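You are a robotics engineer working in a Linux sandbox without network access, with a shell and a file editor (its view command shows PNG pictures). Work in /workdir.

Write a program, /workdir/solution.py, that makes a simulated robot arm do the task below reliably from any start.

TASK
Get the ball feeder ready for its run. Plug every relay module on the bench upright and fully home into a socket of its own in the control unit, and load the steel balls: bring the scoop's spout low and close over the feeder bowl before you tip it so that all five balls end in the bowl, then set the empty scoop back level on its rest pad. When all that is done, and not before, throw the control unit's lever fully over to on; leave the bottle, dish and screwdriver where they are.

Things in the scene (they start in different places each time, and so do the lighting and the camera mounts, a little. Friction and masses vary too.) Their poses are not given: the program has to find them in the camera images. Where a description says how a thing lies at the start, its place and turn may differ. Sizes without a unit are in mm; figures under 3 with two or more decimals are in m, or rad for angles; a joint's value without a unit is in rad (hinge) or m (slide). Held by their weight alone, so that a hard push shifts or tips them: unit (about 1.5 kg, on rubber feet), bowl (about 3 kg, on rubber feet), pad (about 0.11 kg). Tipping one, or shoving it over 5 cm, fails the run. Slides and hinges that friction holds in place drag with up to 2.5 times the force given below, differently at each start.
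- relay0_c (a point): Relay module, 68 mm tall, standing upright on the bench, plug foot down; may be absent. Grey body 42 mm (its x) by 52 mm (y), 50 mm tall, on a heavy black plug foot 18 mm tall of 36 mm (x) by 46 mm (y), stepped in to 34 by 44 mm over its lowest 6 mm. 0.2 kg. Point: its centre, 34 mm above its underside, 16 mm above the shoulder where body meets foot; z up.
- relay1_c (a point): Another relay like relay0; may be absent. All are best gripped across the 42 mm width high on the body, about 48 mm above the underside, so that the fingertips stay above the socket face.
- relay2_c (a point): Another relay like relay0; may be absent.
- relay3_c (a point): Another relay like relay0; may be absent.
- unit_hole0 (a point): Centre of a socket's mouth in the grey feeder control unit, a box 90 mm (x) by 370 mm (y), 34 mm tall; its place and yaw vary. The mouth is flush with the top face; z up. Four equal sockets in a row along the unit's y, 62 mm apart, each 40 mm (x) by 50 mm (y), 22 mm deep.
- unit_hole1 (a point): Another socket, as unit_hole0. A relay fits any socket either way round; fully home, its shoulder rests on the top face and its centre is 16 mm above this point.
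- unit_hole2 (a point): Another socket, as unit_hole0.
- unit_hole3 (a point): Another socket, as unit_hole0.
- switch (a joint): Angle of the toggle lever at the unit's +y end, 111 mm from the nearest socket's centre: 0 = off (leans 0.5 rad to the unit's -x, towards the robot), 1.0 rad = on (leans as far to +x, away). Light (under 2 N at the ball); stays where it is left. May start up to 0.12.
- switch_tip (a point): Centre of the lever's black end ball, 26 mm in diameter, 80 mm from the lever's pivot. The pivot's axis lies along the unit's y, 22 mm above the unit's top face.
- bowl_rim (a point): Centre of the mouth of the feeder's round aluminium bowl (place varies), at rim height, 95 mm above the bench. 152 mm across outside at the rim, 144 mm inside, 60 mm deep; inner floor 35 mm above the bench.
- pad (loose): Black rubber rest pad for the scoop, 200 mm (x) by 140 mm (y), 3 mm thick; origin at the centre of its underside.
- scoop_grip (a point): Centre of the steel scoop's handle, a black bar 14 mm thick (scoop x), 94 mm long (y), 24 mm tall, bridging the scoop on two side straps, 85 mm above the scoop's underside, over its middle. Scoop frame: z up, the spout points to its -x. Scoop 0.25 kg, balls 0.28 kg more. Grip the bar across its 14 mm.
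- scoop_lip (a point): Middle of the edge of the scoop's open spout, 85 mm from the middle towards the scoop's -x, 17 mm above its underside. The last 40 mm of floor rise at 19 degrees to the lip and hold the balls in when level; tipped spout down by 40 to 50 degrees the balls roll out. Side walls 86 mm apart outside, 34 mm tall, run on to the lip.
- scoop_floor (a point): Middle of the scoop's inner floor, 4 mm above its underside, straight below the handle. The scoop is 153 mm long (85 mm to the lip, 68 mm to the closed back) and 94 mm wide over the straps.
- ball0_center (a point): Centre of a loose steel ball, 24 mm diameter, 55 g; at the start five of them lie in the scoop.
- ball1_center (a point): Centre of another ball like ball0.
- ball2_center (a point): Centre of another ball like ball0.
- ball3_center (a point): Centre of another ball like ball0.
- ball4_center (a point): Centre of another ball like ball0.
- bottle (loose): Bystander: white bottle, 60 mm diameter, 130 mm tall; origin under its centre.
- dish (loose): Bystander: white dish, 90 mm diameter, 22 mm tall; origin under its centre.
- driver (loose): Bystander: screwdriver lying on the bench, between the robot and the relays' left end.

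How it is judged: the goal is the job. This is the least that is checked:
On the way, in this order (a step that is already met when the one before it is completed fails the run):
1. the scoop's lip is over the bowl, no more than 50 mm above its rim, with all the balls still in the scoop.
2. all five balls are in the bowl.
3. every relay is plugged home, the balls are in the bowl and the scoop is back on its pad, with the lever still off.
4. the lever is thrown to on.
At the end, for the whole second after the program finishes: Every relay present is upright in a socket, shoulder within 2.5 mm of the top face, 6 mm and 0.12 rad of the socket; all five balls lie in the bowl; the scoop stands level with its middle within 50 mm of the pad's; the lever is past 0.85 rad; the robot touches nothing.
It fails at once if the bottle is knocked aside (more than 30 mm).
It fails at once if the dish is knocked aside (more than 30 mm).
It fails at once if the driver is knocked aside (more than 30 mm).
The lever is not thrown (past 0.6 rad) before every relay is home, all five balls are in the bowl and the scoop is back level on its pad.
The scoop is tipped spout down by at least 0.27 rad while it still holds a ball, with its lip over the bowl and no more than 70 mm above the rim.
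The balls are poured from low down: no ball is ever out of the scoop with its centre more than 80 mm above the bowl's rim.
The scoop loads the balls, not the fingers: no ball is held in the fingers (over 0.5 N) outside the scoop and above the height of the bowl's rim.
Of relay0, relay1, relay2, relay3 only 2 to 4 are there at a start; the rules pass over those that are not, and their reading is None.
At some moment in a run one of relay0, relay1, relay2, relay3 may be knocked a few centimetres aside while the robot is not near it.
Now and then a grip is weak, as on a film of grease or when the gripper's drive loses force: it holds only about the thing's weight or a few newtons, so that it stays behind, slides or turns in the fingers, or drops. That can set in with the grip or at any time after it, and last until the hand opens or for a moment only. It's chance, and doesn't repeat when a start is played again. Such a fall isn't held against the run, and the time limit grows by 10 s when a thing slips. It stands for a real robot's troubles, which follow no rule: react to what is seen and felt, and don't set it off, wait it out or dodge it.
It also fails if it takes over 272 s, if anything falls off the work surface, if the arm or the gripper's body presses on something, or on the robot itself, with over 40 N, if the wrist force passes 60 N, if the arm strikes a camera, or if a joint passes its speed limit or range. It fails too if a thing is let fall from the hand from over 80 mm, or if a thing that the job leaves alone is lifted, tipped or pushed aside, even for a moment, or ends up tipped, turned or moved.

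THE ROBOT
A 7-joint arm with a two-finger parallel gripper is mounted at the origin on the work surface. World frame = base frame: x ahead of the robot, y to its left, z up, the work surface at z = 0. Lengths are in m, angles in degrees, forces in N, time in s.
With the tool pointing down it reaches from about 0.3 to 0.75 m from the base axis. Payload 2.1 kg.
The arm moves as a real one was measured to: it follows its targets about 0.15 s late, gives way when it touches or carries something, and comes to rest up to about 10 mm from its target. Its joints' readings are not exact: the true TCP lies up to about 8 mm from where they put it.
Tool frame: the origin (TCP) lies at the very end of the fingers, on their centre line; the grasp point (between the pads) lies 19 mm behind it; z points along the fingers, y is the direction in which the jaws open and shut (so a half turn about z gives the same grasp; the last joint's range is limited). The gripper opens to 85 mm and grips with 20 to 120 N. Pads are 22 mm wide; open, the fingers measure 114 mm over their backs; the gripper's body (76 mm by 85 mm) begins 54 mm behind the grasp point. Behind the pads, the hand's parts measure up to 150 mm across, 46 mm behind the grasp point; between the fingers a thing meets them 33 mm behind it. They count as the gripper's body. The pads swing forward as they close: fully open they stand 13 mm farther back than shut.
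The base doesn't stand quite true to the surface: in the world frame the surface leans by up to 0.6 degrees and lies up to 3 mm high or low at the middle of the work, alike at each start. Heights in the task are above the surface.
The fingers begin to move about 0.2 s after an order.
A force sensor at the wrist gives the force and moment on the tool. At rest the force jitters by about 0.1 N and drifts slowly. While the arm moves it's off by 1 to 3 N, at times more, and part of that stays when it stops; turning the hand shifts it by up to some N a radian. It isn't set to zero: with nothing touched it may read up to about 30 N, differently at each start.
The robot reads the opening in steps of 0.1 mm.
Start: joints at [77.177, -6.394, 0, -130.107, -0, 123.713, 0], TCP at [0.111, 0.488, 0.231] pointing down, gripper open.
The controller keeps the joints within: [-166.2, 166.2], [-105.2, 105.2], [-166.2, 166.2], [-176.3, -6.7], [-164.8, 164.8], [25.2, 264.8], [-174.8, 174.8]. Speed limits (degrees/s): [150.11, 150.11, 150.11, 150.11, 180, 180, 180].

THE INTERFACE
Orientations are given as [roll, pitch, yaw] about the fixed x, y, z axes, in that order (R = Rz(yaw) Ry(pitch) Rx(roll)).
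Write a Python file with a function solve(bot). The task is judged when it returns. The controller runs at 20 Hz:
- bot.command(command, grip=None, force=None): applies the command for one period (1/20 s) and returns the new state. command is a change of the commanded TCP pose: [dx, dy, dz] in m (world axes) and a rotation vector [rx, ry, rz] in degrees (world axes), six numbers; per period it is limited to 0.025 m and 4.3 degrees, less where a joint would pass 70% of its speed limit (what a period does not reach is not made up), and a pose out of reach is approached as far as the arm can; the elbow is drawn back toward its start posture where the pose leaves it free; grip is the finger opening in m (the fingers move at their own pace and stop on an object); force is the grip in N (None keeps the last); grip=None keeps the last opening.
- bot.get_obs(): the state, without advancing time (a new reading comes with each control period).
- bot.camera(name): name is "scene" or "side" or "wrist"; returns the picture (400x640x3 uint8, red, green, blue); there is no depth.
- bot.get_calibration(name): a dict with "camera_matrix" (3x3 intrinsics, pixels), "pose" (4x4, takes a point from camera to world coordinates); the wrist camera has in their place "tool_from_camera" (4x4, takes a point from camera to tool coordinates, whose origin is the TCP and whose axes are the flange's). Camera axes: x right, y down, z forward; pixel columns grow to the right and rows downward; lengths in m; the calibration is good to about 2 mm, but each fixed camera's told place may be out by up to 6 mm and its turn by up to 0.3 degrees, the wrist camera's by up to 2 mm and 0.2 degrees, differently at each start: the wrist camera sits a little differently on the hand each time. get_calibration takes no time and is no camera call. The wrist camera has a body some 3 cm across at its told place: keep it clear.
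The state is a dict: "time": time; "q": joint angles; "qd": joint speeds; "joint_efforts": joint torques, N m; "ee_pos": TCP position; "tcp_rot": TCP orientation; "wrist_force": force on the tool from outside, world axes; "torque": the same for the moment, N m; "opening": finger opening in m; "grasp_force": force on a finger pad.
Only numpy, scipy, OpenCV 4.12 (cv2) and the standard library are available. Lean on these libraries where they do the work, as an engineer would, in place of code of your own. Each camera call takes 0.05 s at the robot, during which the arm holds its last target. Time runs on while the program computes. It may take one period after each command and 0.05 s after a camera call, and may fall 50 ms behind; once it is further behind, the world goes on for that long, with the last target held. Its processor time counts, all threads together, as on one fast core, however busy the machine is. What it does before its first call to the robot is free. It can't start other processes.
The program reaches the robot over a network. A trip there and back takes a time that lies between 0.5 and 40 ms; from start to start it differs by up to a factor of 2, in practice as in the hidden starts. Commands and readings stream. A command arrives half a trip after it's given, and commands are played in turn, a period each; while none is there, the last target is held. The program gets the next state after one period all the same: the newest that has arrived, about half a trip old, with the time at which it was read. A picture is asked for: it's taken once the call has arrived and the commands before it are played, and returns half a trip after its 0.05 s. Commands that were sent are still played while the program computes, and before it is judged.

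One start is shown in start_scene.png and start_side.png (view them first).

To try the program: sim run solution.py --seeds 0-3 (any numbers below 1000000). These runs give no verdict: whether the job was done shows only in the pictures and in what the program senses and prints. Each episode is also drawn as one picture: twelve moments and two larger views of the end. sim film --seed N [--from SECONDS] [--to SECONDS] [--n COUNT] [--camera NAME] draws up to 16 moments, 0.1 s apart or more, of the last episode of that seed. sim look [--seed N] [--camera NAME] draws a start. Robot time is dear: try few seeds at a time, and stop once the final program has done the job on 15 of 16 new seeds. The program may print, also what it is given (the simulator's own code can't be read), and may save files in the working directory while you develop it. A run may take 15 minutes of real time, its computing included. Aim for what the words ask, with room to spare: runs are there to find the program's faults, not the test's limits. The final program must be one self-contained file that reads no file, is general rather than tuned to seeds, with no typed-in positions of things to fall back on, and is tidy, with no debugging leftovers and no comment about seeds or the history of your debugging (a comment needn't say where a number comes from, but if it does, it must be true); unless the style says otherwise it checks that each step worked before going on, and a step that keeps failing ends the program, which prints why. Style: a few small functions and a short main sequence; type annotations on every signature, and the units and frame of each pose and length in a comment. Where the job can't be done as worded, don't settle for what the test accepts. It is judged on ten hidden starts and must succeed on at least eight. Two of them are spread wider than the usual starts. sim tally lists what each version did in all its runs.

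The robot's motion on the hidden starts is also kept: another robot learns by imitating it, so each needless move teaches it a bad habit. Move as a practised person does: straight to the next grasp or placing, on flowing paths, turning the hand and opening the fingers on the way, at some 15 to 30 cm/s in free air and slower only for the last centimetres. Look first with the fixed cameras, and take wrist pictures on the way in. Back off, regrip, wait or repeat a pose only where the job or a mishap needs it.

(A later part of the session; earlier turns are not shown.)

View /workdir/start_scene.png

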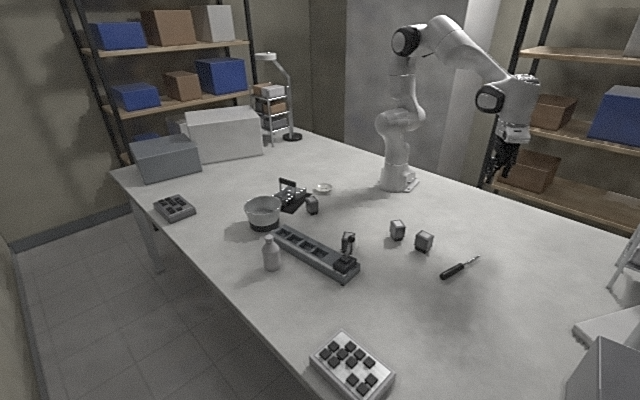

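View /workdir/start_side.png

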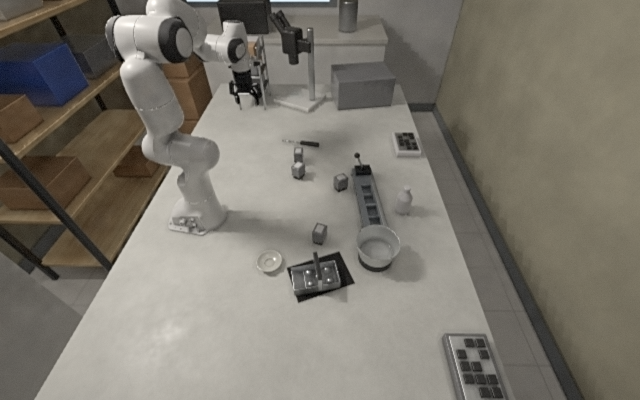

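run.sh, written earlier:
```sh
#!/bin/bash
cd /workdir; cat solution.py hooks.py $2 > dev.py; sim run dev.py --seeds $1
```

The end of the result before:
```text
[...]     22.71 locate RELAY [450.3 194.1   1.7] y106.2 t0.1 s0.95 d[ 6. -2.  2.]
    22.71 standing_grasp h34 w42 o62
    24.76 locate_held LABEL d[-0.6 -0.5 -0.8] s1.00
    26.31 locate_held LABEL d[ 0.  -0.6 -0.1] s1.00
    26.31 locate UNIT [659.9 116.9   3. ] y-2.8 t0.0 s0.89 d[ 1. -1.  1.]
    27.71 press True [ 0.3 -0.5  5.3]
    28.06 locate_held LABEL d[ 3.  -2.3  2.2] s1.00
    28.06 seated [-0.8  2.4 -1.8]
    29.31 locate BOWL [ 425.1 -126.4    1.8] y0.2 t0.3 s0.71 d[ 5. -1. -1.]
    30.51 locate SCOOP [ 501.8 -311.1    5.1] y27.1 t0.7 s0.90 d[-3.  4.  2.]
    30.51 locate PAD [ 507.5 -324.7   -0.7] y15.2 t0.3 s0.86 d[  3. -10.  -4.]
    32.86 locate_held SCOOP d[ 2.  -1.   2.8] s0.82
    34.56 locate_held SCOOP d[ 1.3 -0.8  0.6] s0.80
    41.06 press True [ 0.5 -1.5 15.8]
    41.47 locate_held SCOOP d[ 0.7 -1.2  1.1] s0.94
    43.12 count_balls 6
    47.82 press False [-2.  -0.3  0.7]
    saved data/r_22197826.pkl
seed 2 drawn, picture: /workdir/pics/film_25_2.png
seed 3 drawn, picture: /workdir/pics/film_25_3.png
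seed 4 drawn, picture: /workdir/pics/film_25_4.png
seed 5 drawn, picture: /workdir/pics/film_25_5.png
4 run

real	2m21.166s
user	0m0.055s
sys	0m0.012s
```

```bash
cd /workdir; python3 trace.py 22180554 10.5 15.2 2; python3 - <<'E'
from show import *
a,b=load('22192781'),load('22197826')
f=lambda L,t:[i for i,v in enumerate(L['views']) if abs(v['b']['time']-t)<.04][0]
big=lambda im:cv2.resize(im[100:400,160:500],None,fx=2,fy=2,interpolation=cv2.INTER_CUBIC)
sheet([big(tile(a,f(a,27.87))),big(tile(b,f(b,26.31))),big(tile(a,f(a,29.72))),big(tile(b,f(b,32.86))),big(tile(b,len(b['views'])-2)),big(tile(b,len(b['views'])-1))])
E
```

View /workdir/v.png

```text
10.57 [470.3  -0.0  35.8] err [-0.4 -0.7 -0.6] [ 0.3  0.1 -0.1] trim [ 0.6 -0.5  1.8] F [ 0.9 -0.4 -0.1] 56.1 0
10.67 [470.4   0.2  35.9] err [-0.3 -0.5 -0.5] [ 0.3  0.1 -0.0] trim [ 0.7 -0.5  1.9] F [-9.6 -3.9 36.3] 41.6 32
10.77 [470.9   0.2  36.6] err [  0.2  -0.5 -12.3] [ 0.2  0.1 -0.1] trim [ 0.7 -0.4  1.9] F [ 0.7 -0.6 -2.0] 41.2 62
10.87 [470.5   0.2  36.5] err [ -0.2  -0.5 -37.8] [ 0.2  0.1 -0.1] trim [ 0.6 -0.4  1.9] F [ 0.5 -0.4 -2.1] 41.2 62
10.97 [470.2   0.4  39.3] err [ -0.5  -0.2 -60.2] [ 0.2  0.0 -0.1] trim [ 0.7 -0.3  1.9] F [ 1.0 -0.4 -3.5] 41.2 62
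11.07 [470.2   1.4  52.1] err [ -0.5   0.7 -72.7] [ 0.2 -0.2 -0.0] trim [ 0.7 -0.3  2.1] F [ 0.5  0.5 -3.2] 41.4 48
11.17 [471.0   2.4  75.9] err [-12.7  -1.4 -61.4] [-0.0 -0.3  3.3] trim [ 0.7 -0.3  2.2] F [ 0.8 -0.8 -2.3] 41.5 45
11.27 [471.8   3.0 104.0] err [-37.7  -7.1 -33.4] [-0.3 -0.3  9.7] trim [ 0.7 -0.4  2.3] F [ 0.2 -0.5 -0.9] 41.5 45
11.42 [479.6   5.3 135.2] err [-55.7 -11.1  -2.1] [-0.8 -0.3 14.2] trim [ 0.6 -0.5  1.9] F [-0.7 -0.6  0.7] 41.5 45
11.52 [491.0   7.9 139.4] err [-70.2 -14.8   2.0] [-0.7 -0.3 17.3] trim [ 0.5 -0.6  1.6] F [-1.2 -0.2 -2.1] 41.5 45
11.62 [512.6  11.4 137.8] err [-74.4 -17.5   0.5] [-0.5 -0.3 18.1] trim [ 0.5 -0.6  1.6] F [-1.5 -0.2 -2.3] 41.5 45
11.72 [539.1  15.9 136.2] err [-73.7 -19.3  -1.2] [-0.3 -0.2 18.2] trim [ 0.6 -0.6  1.6] F [ 0.5  0.8 -2.6] 41.5 45
11.82 [566.1  21.3 135.5] err [-46.7 -13.9  13.5] [-0.2 -0.1 11.8] trim [ 0.7 -0.6  1.6] F [ 0.9 -0.6 -2.0] 41.5 45
11.92 [590.3  27.3 134.0] err [-22.5  -7.9  27.4] [-0.2 -0.1  5.8] trim [ 0.7 -0.5  1.6] F [ 0.9 -0.2  0.1] 41.5 45
12.02 [605.7  31.9 126.7] err [-7.1 -3.3 35.3] [-0.2 -0.0  1.8] trim [ 0.8 -0.4  1.8] F [ 2.0 -0.4 -0.0] 41.5 45
12.12 [610.2  33.8 113.3] err [-2.6 -1.4 21.9] [0.0 0.1 0.3] trim [ 0.9 -0.3  2.0] F [ 1.2  0.2 -1.9] 41.5 45
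12.22 [611.2  33.8 100.2] err [-1.6 -1.4  8.8] [0.1 0.2 0.2] trim [ 1.0 -0.2  2.2] F [-0.0 -0.4 -3.1] 41.5 45
12.37 [612.4  33.6  91.3] err [-0.5 -1.0  3.9] [-0.1  0.2  0.3] trim [ 1.1 -0.1  2.6] F [ 0.3 -0.4 -2.4] 41.5 45
12.47 [612.9  33.6  91.3] err [-0.4  0.2 11.8] [-0.2 -0.0  0.3] trim [1.1 0.1 2.8] F [ 0.1 -0.2 -1.6] 41.5 45
12.57 [612.8  33.6  90.8] err [-0.5  0.2 11.3] [-0.1 -0.0  0.3] trim [1.1 0.2 2.8] F [-0.1 -0.2 -1.1] 41.5 45
12.67 [612.7  33.5  86.6] err [-0.6  0.1  7.1] [-0.0  0.0  0.3] trim [1.1 0.3 2.6] F [ 0.4  0.1 -1.4] 41.5 45
12.77 [612.6  33.3  80.8] err [-0.7 -0.1  1.2] [0.0 0.1 0.3] trim [1.1 0.4 2.6] F [ 0.2  0.0 -2.3] 41.5 45
12.87 [612.0  33.3  77.8] err [-1.3 -0.2  2.3] [0.2 0.1 0.3] trim [1.2 0.4 2.7] F [ 0.3 -0.0 -2.7] 41.5 45
12.97 [612.3  33.3  78.0] err [-1.1 -0.1  6.4] [0.2 0.1 0.3] trim [1.3 0.4 2.8] F [ 0.2 -0.0 -1.4] 41.5 45
13.07 [612.5  33.3  77.7] err [-0.8 -0.2 10.2] [0.1 0.1 0.3] trim [1.4 0.4 2.9] F [ 0.0  0.0 -1.4] 41.5 45
13.17 [613.3  33.3  75.5] err [ 0.0 -0.2 11.9] [-0.0  0.1  0.3] trim [1.5 0.5 2.9] F [ 0.4  0.0 -1.7] 41.5 45
13.27 [613.6  33.1  71.1] err [ 0.3 -0.3 11.5] [-0.1  0.1  0.3] trim [1.5 0.5 2.8] F [ 0.0  0.3 -1.4] 41.5 45
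13.37 [613.6  33.0  66.0] err [ 0.3 -0.4 10.4] [-0.0  0.1  0.3] trim [1.5 0.5 2.8] F [-0.2  0.5 -1.8] 41.5 45
13.47 [613.6  33.0  61.5] err [ 0.3 -0.5  9.9] [-0.0  0.2  0.3] trim [1.4 0.5 2.9] F [ 0.2 -0.2 -2.0] 41.5 45
13.57 [613.7  33.0  57.7] err [ 0.4 -0.5 10.2] [-0.0  0.2  0.3] trim [1.4 0.6 3.0] F [ 0.2  0.1 -2.1] 41.5 45
13.67 [613.8  33.1  54.4] err [ 0.5 -0.3  6.8] [-0.0  0.2  0.3] trim [1.4 0.6 3.0] F [-0.1  0.3 -1.5] 41.5 45
13.77 [613.8  33.0  52.0] err [ 0.5 -0.5  4.4] [-0.0  0.2  0.3] trim [1.3 0.7 3.0] F [-1.9  0.1  3.8] 41.5 45
13.87 [613.8  33.0  52.0] err [ 0.5 -0.4  4.4] [-0.0  0.2  0.3] trim [1.3 0.7 2.9] F [-1.9 -0.3  3.2] 41.5 45
13.97 [613.8  33.0  52.0] err [ 0.4 -0.4  4.4] [-0.0  0.1  0.2] trim [1.2 0.7 2.5] F [-1.8 -0.3  3.5] 41.5 45
14.07 [613.7  33.1  51.9] err [ 0.4 -0.4  4.3] [-0.0  0.1  0.2] trim [1.2 0.8 2.0] F [-1.3 -0.4  3.8] 41.5 45
14.17 [613.7  33.0  51.9] err [ 0.4 -0.4  4.4] [-0.0  0.1  0.2] trim [1.2 0.8 1.6] F [-1.0 -0.3  3.8] 41.5 45
14.27 [613.7  33.1  51.9] err [ 0.3 -0.4  4.3] [-0.0  0.1  0.2] trim [1.1 0.9 1.2] F [-0.8 -0.2  3.8] 41.5 45
14.37 [613.6  33.1  51.8] err [ 0.3 -0.4  4.3] [-0.0  0.1  0.2] trim [1.1 0.9 0.7] F [-0.6 -0.4  3.8] 41.5 45
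14.47 [613.6  33.1  51.8] err [ 0.3 -0.3  4.3] [0.0 0.0 0.1] trim [1.0 0.9 0.3] F [-0.4 -0.5  3.8] 41.5 45
14.57 [612.5  33.4  50.1] err [-0.8 -0.1  2.5] [0.2 0.1 0.1] trim [ 1.0  1.0 -0.1] F [ 0.0 -0.2  0.6] 54.5 0
14.72 [611.3  33.7  47.1] err [ -2.0   0.3 -23.8] [0.4 0.1 0.1] trim [ 1.2  0.9 -0.2] F [ 0.1  0.1 -0.7] 56.0 0
14.82 [611.8  33.6  48.0] err [ -1.5   0.2 -46.2] [0.3 0.0 0.1] trim [ 1.4  0.9 -0.1] F [-0.1 -0.4 -1.2] 56.0 0
14.92 [614.1  33.8  55.6] err [  9.8  -8.8 -51.7] [-0.1 -0.0  1.2] trim [1.5 0.9 0.0] F [ 0.9 -0.0 -2.3] 56.0 0
15.02 [614.9  34.5  73.0] err [ 28.6 -26.7 -37.1] [-0.3 -0.1  3.3] trim [1.4 0.9 0.1] F [ 0.6 -0.6 -1.3] 56.0 0
15.12 [611.4  38.7  93.3] err [ 43.1 -41.0 -19.6] [-0.2 -0.3  4.8] trim [1.3 0.8 0.3] F [ 1.5 -0.7  0.9] 56.0 0
```

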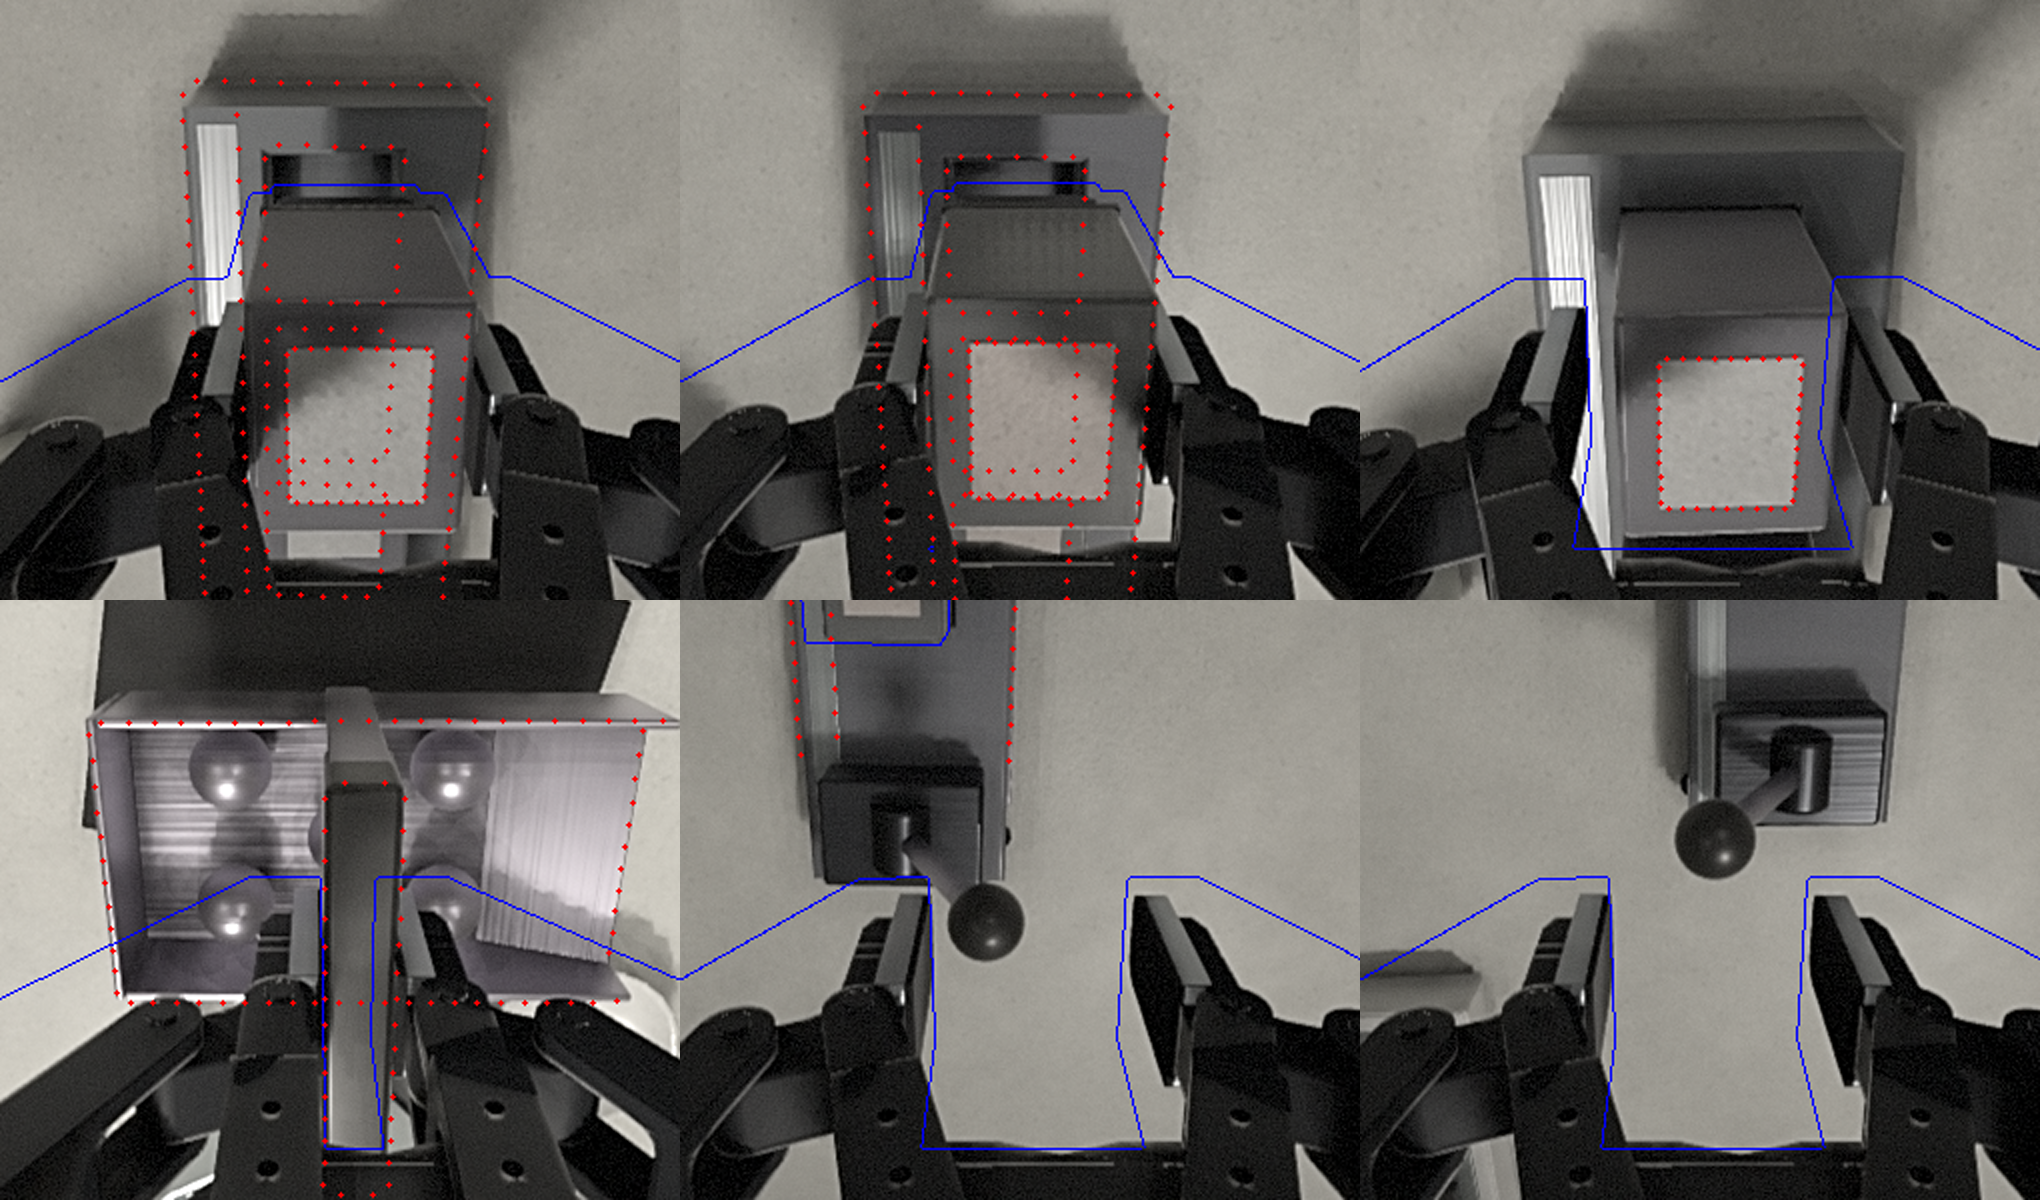

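```bash
cd /workdir; cat > ed.py <<'E'
s=open('solution.py').read()
def rep(a,b):
    global s
    assert s.count(a)==1,(a,s.count(a)); s=s.replace(a,b)
def between(a,b,new):
    global s
    i=s.index(a); j=s.index(b,i) if b else len(s); s=s[:i]+new+s[j:]
def save(): open('solution.py','w').write(s)
E
python3 - <<'E'
exec(open('ed.py').read())
rep("(0.051, -0.011, -0.073, -0.135)","(0.041, -0.021, -0.083, -0.145)")
rep("0.162, 0.056","0.152, 0.056")
between("UNIT = np.vstack","UNIT_SIDES",'''UNIT = np.vstack([rectangle(42, 52, 34, -1, 8, y * 1e3) for y in SOCKET_Y]
                 + [line((45, -185), (45, 185), 34, -1, 8), line((-45, 185), (-45, -185), 34, -1, 8),
                    line((29, -180), (29, 120), 34, 0, 10), line((-45, -185), (45, -185), 34, 0, 8),
                    line((45, 185), (-45, 185), 34, -1, 8)])
''')
rep("< 0.14)]","< 0.125)]")
rep("        scene.pad = pose(pad[:3, 3], yaw_of(pad)) if pad_share > 0.5 else scene.pad\n","        if min(share, pad_share) > 0.6:\n            scene.pad = pose((*pad[:2, 3], scoop[2, 3] - PAD_TOP), yaw_of(pad))\n")
save()
E
cat > inj_relay.py <<'E'
import random as _rnd
_I=dict(n=0,left=3,t=None,open=0)
_grip=Robot.grip
def _g(s,w,f):
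    _grip(s,w,f); _I['t']=None
    if w==RELAY_WIDTH and _I['left'] and _I['n']%2==0: _I['t']=_rnd.SystemRandom().randint(6,22); _I['left']-=1
    _I['n']+=1
Robot.grip=_g
def _cmd(s,c,g,f):
    if _I['t'] is not None and _R[0].width:
        _I['t']-=1
        if _I['t']==0: note('INJECT',_R[0].hand[:3].round(3))
        if -3<_I['t']<=0: g=_R[0].width+.006
    return s.b.command(c,g,f)
_Bot.command=_cmd
def load_balls(*a): raise Failure('test end')
E
time ./run.sh 7-10 inj_relay.py | grep -v 'locate_held\|standing_grasp h34'
```

```text
seed 7: ran (11.02 s, 1.62 s of it while the program computed)
  peaks (forces smoothed over 0.04 s; joint_speed as a share of its limit): {'wrist_N': 7.09, 'joint_speed': 0.55}
  printed:
    0.10 find_relays 3
    2.47 locate RELAY [342.8 310.8   3.4] y85.4 t0.0 s0.98 d[12. -1.  3.]
    4.57 INJECT [0.342 0.313 0.147]
    plug_relay: the fingers lost their hold
    6.67 locate RELAY [370.7 339.2  20. ] y70.7 t5.1 s0.59 d[-23.  64.   4.]
    6.67 locate_lying [358.8 317.2  62.4] y85.7 t90.0 s0.54
    7.96 locate RELAY [375.9 356.5  20.8] y68.4 t1.8 s0.48 d[-19.  -1.   5.]
    7.96 locate_lying [375.2 341.4  61.2] y160.3 t90.0 s0.37
    9.46 locate RELAY [341.5 294.2   8.7] y-47.7 t1.4 s0.42 d[-48.  94.  -7.]
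    9.46 locate_lying [387.7 199.5  56. ] y125.6 t90.0 s0.23
    Stopped: cannot find a relay that went astray.
    saved data/r_22273362.pkl
seed 8: ran (43.98 s, 1.21 s of it while the program computed)
  peaks (forces smoothed over 0.04 s; joint_speed as a share of its limit): {'wrist_N': 8.93, 'joint_speed': 0.66}
  printed:
    0.10 find_relays 2
    2.88 locate RELAY [430.1 104.    4.1] y108.7 t0.1 s0.97 d[3. 4. 4.]
    5.14 INJECT [0.468 0.107 0.121]
    6.54 press True [-0.2  1.  49.3]
    plug_relay: the thing in the fingers has slipped out of place
    7.74 locate RELAY [680.  119.9  40.2] y4.2 t1.8 s0.93 d[  4. -17.  24.]
    8.29 locate RELAY [678.5 119.1  39.1] y4.9 t0.0 s0.93 d[-1. -1. -1.]
    10.34 locate UNIT [685.8 102.    3.8] y4.2 t0.2 s0.98 d[6. 7. 4.]
    11.84 press True [-0.4  0.4  4.5]
    12.20 seated [-0.6 -0.2 -0.1]
    13.60 locate RELAY [554.  125.    4.2] y108.8 t0.1 s1.00 d[7. 5. 4.]
    16.00 INJECT [0.587 0.116 0.136]
    plug_relay: the fingers lost their hold
    17.65 locate RELAY [566.7  47.5  10.1] y68.3 t3.1 s0.40 d[-80. -46.  -6.]
    17.65 locate_lying [568.   76.   19.8] y146.0 t90.0 s0.63
    plug_relay: the fingers got no firm hold
    22.15 locate RELAY [554.1  30.6  18.6] y-28.8 t6.1 s0.53 d[  3. -17.   3.]
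    22.15 locate_lying [569.3  79.   19.5] y154.2 t90.0 s0.93
    29.10 press True [ 1.6 -0.1 10.9]
    30.90 locate RELAY [437.8 404.4   4.1] y-139.3 t0.0 s0.97 d[-2. -1.  0.]
    33.06 INJECT [0.437 0.406 0.153]
    plug_relay: the fingers lost their hold
    34.91 locate RELAY [491.7 480.3   5.8] y-63.6 t0.4 s0.93 d[ 14. 126. -10.]
    36.11 locate RELAY [489.1 482.9   5. ] y-64.4 t0.0 s1.00 d[-3.  3. -1.]
    40.81 locate UNIT [686.9 102.    3.7] y4.2 t0.2 s0.98 d[ 1.  0. -0.]
    42.26 press True [0.4 0.9 5.8]
    42.61 seated [-1.8 -0.2  0.7]
    Stopped: test end.
    saved data/r_22402403.pkl
seed 9: ran (33.18 s, 2.12 s of it while the program computed)
  peaks (forces smoothed over 0.04 s; joint_speed as a share of its limit): {'wrist_N': 17.81, 'joint_speed': 0.59}
  printed:
    0.10 find_relays 2
    3.05 locate RELAY [459.9  68.9   3.5] y62.2 t0.0 s0.88 d[12. -3.  3.]
    4.75 INJECT [0.459 0.069 0.044]
    plug_relay: the fingers lost their hold
    6.81 locate RELAY [443.3  70.9   7.3] y-78.4 t3.0 s0.97 d[-36. -16.  -9.]
    8.26 locate RELAY [439.6  72.1   4.4] y-78.6 t0.0 s0.93 d[-4.  1. -3.]
    11.41 locate UNIT [630.  167.2   4. ] y4.4 t0.0 s0.93 d[10. -3.  4.]
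    12.91 press True [ 0.3 -1.1  5.2]
    plug_relay: the thing in the fingers has slipped out of place
    14.21 locate RELAY [625.8 206.5  18.9] y4.4 t2.4 s0.90 d[-3.  1.  3.]
    14.21 seated [-1.1 -1.6 -1. ]
    15.71 locate RELAY [476.1 -21.3   3.7] y-100.4 t0.0 s0.98 d[  9. -11.   4.]
    15.71 standing_grasp h44 w42 o52
    18.66 INJECT [ 0.477 -0.016  0.152]
    plug_relay: the fingers lost their hold
    20.66 locate RELAY [617.9  58.6   6. ] y5.0 t4.2 s0.71 d[ 95.  32. -10.]
    20.66 locate_lying [524.7 -10.7  51.7] y83.6 t90.0 s0.77
    22.37 press True [  7.  -33.9  45.6]
    plug_relay: the fingers ran into something
    23.57 locate RELAY [527.8 -55.5  26. ] y-77.6 t2.1 s0.64 d[-9. 23. 10.]
    23.57 locate_lying [624.7  13.   60. ] y179.4 t90.0 s0.28
    24.53 locate RELAY [629.2  47.7   1.4] y2.8 t4.2 s0.78 d[ 91.  51. -15.]
    24.53 locate_lying [621.9  81.1  54.8] y-179.1 t90.0 s0.52
    25.80 locate RELAY [ 549.7 -214.6   16.9] y-93.4 t0.7 s0.45 d[ 10. -58.   1.]
    25.80 locate_lying [ 424.1 -228.4   25.1] y-162.7 t90.0 s0.74
    28.08 press True [ 12.5 -26.   40.9]
    plug_relay: the fingers ran into something
    29.33 locate RELAY [ 486.7 -308.9   25.7] y94.4 t3.7 s0.59 d[ 49. -19.  10.]
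    29.33 locate_lying [ 546.6 -249.1   19. ] y44.2 t90.0 s0.48
    30.43 locate RELAY [ 493.1 -262.3   11.4] y-84.2 t7.9 s0.64 d[ 56. -51.  -5.]
    30.43 locate_lying [ 418.6 -235.4   55.9] y79.2 t90.0 s0.55
    31.65 locate RELAY [ 478.6 -249.9    8.4] y6.0 t6.1 s0.60 d[ 38. 117.  -8.]
    31.65 locate_lying [ 487.  -355.4   32.9] y-98.3 t90.0 s0.36
    Stopped: cannot find a relay that went astray.
    saved data/r_22354868.pkl
seed 10: ran (77.38 s, 1.51 s of it while the program computed)
  peaks (forces smoothed over 0.04 s; joint_speed as a share of its limit): {'wrist_N': 18.21, 'joint_speed': 0.7}
  printed:
    0.10 find_relays 2
    2.88 locate RELAY [444.7 167.7   0.9] y59.4 t0.0 s0.98 d[ 6. -8.  1.]
    4.53 INJECT [0.444 0.167 0.037]
    plug_relay: the fingers lost their hold
    6.53 locate RELAY [494.1 202.6  20.5] y55.0 t4.3 s0.55 d[15. 42.  5.]
    6.53 locate_lying [467.7 194.2   9. ] y-133.1 t89.9 s0.94
    13.38 press True [ 0.7  0.9 19. ]
    15.93 locate RELAY [472.8 381.1   0.8] y127.5 t0.0 s0.95 d[13. -4.  1.]
    18.43 INJECT [0.492 0.352 0.186]
    plug_relay: the fingers lost their hold
    20.83 locate RELAY [582.5 269.9   3.5] y-76.5 t1.8 s1.00 d[ 22.   8. -13.]
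    22.28 locate RELAY [581.3 270.7   3. ] y-77.0 t0.0 s0.97 d[-1.  1. -1.]
    22.28 standing_grasp h53 w52 o62
    23.93 press True [-3.   6.1 35.4]
    plug_relay: the fingers ran into something
    25.48 locate RELAY [583.1 271.9   2.6] y-76.7 t1.0 s0.97 d[  3.  -6. -13.]
    26.93 locate RELAY [581.3 270.7   3.4] y-77.0 t0.1 s0.91 d[-2. -1.  1.]
    26.93 standing_grasp h53 w52 o62
    28.63 press True [-3.1 -1.7 34. ]
    plug_relay: the fingers ran into something
    29.98 locate RELAY [582.4 272.2   2.2] y-76.9 t0.3 s1.00 d[  4.   3. -14.]
    31.43 locate RELAY [581.4 270.7   3.2] y-76.8 t0.1 s0.90 d[-1. -1.  1.]
    31.43 standing_grasp h53 w52 o62
    36.93 press True [-0.8  0.3 14.9]
    39.18 locate RELAY [460.5 386.6   0.6] y-38.2 t0.0 s0.98 d[1. 2. 1.]
    40.88 INJECT [0.46  0.388 0.043]
    plug_relay: the fingers lost their hold
    42.73 locate RELAY [511.7 336.1  21.2] y-38.1 t3.7 s0.50 d[ 49. -50.   5.]
    42.73 locate_lying [486.8 361.3  64.9] y-128.1 t90.0 s0.79
    plug_relay: the fingers got no firm hold
    48.02 locate RELAY [518.1 328.   28.7] y52.0 t2.7 s0.59 d[  3. -11.  13.]
    48.02 locate_lying [495.7 355.4  57.8] y-128.6 t90.0 s0.61
    plug_relay: the fingers got no firm hold
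    53.14 locate RELAY [523.9 333.   27.7] y70.4 t3.8 s0.66 d[-0.  0. 12.]
    53.14 locate_lying [493.4 360.1  46.2] y-30.9 t89.9 s0.71
    59.67 press True [ 1.3  1.  26.8]
    62.12 locate RELAY [222.6 550.    3.5] y-27.0 t0.1 s0.98 d[ 28. -15.   4.]
    67.37 locate UNIT [656.7 124.5   2. ] y-8.5 t0.2 s0.95 d[17. 15.  2.]
    69.12 press True [0.7 0.7 5.7]
    69.47 seated [0.4 1.8 0.3]
    70.92 locate RELAY [524.1   3.8   4.5] y161.9 t0.0 s0.93 d[ 52. -19.   5.]
    74.22 locate UNIT [657.8 123.7   1.9] y-8.6 t0.2 s0.94 d[ 1. -1. -0.]
    75.67 press True [0.8 0.7 5.5]
    76.02 seated [0.8 1.8 0.5]
    Stopped: test end.
    saved data/r_22469249.pkl
seed 7 drawn, picture: /workdir/pics/film_29_7.png
seed 8 drawn, picture: /workdir/pics/film_29_8.png
seed 9 drawn, picture: /workdir/pics/film_29_9.png
seed 10 drawn, picture: /workdir/pics/film_29_10.png
4 run

real	3m54.461s
user	0m0.062s
sys	0m0.022s
```

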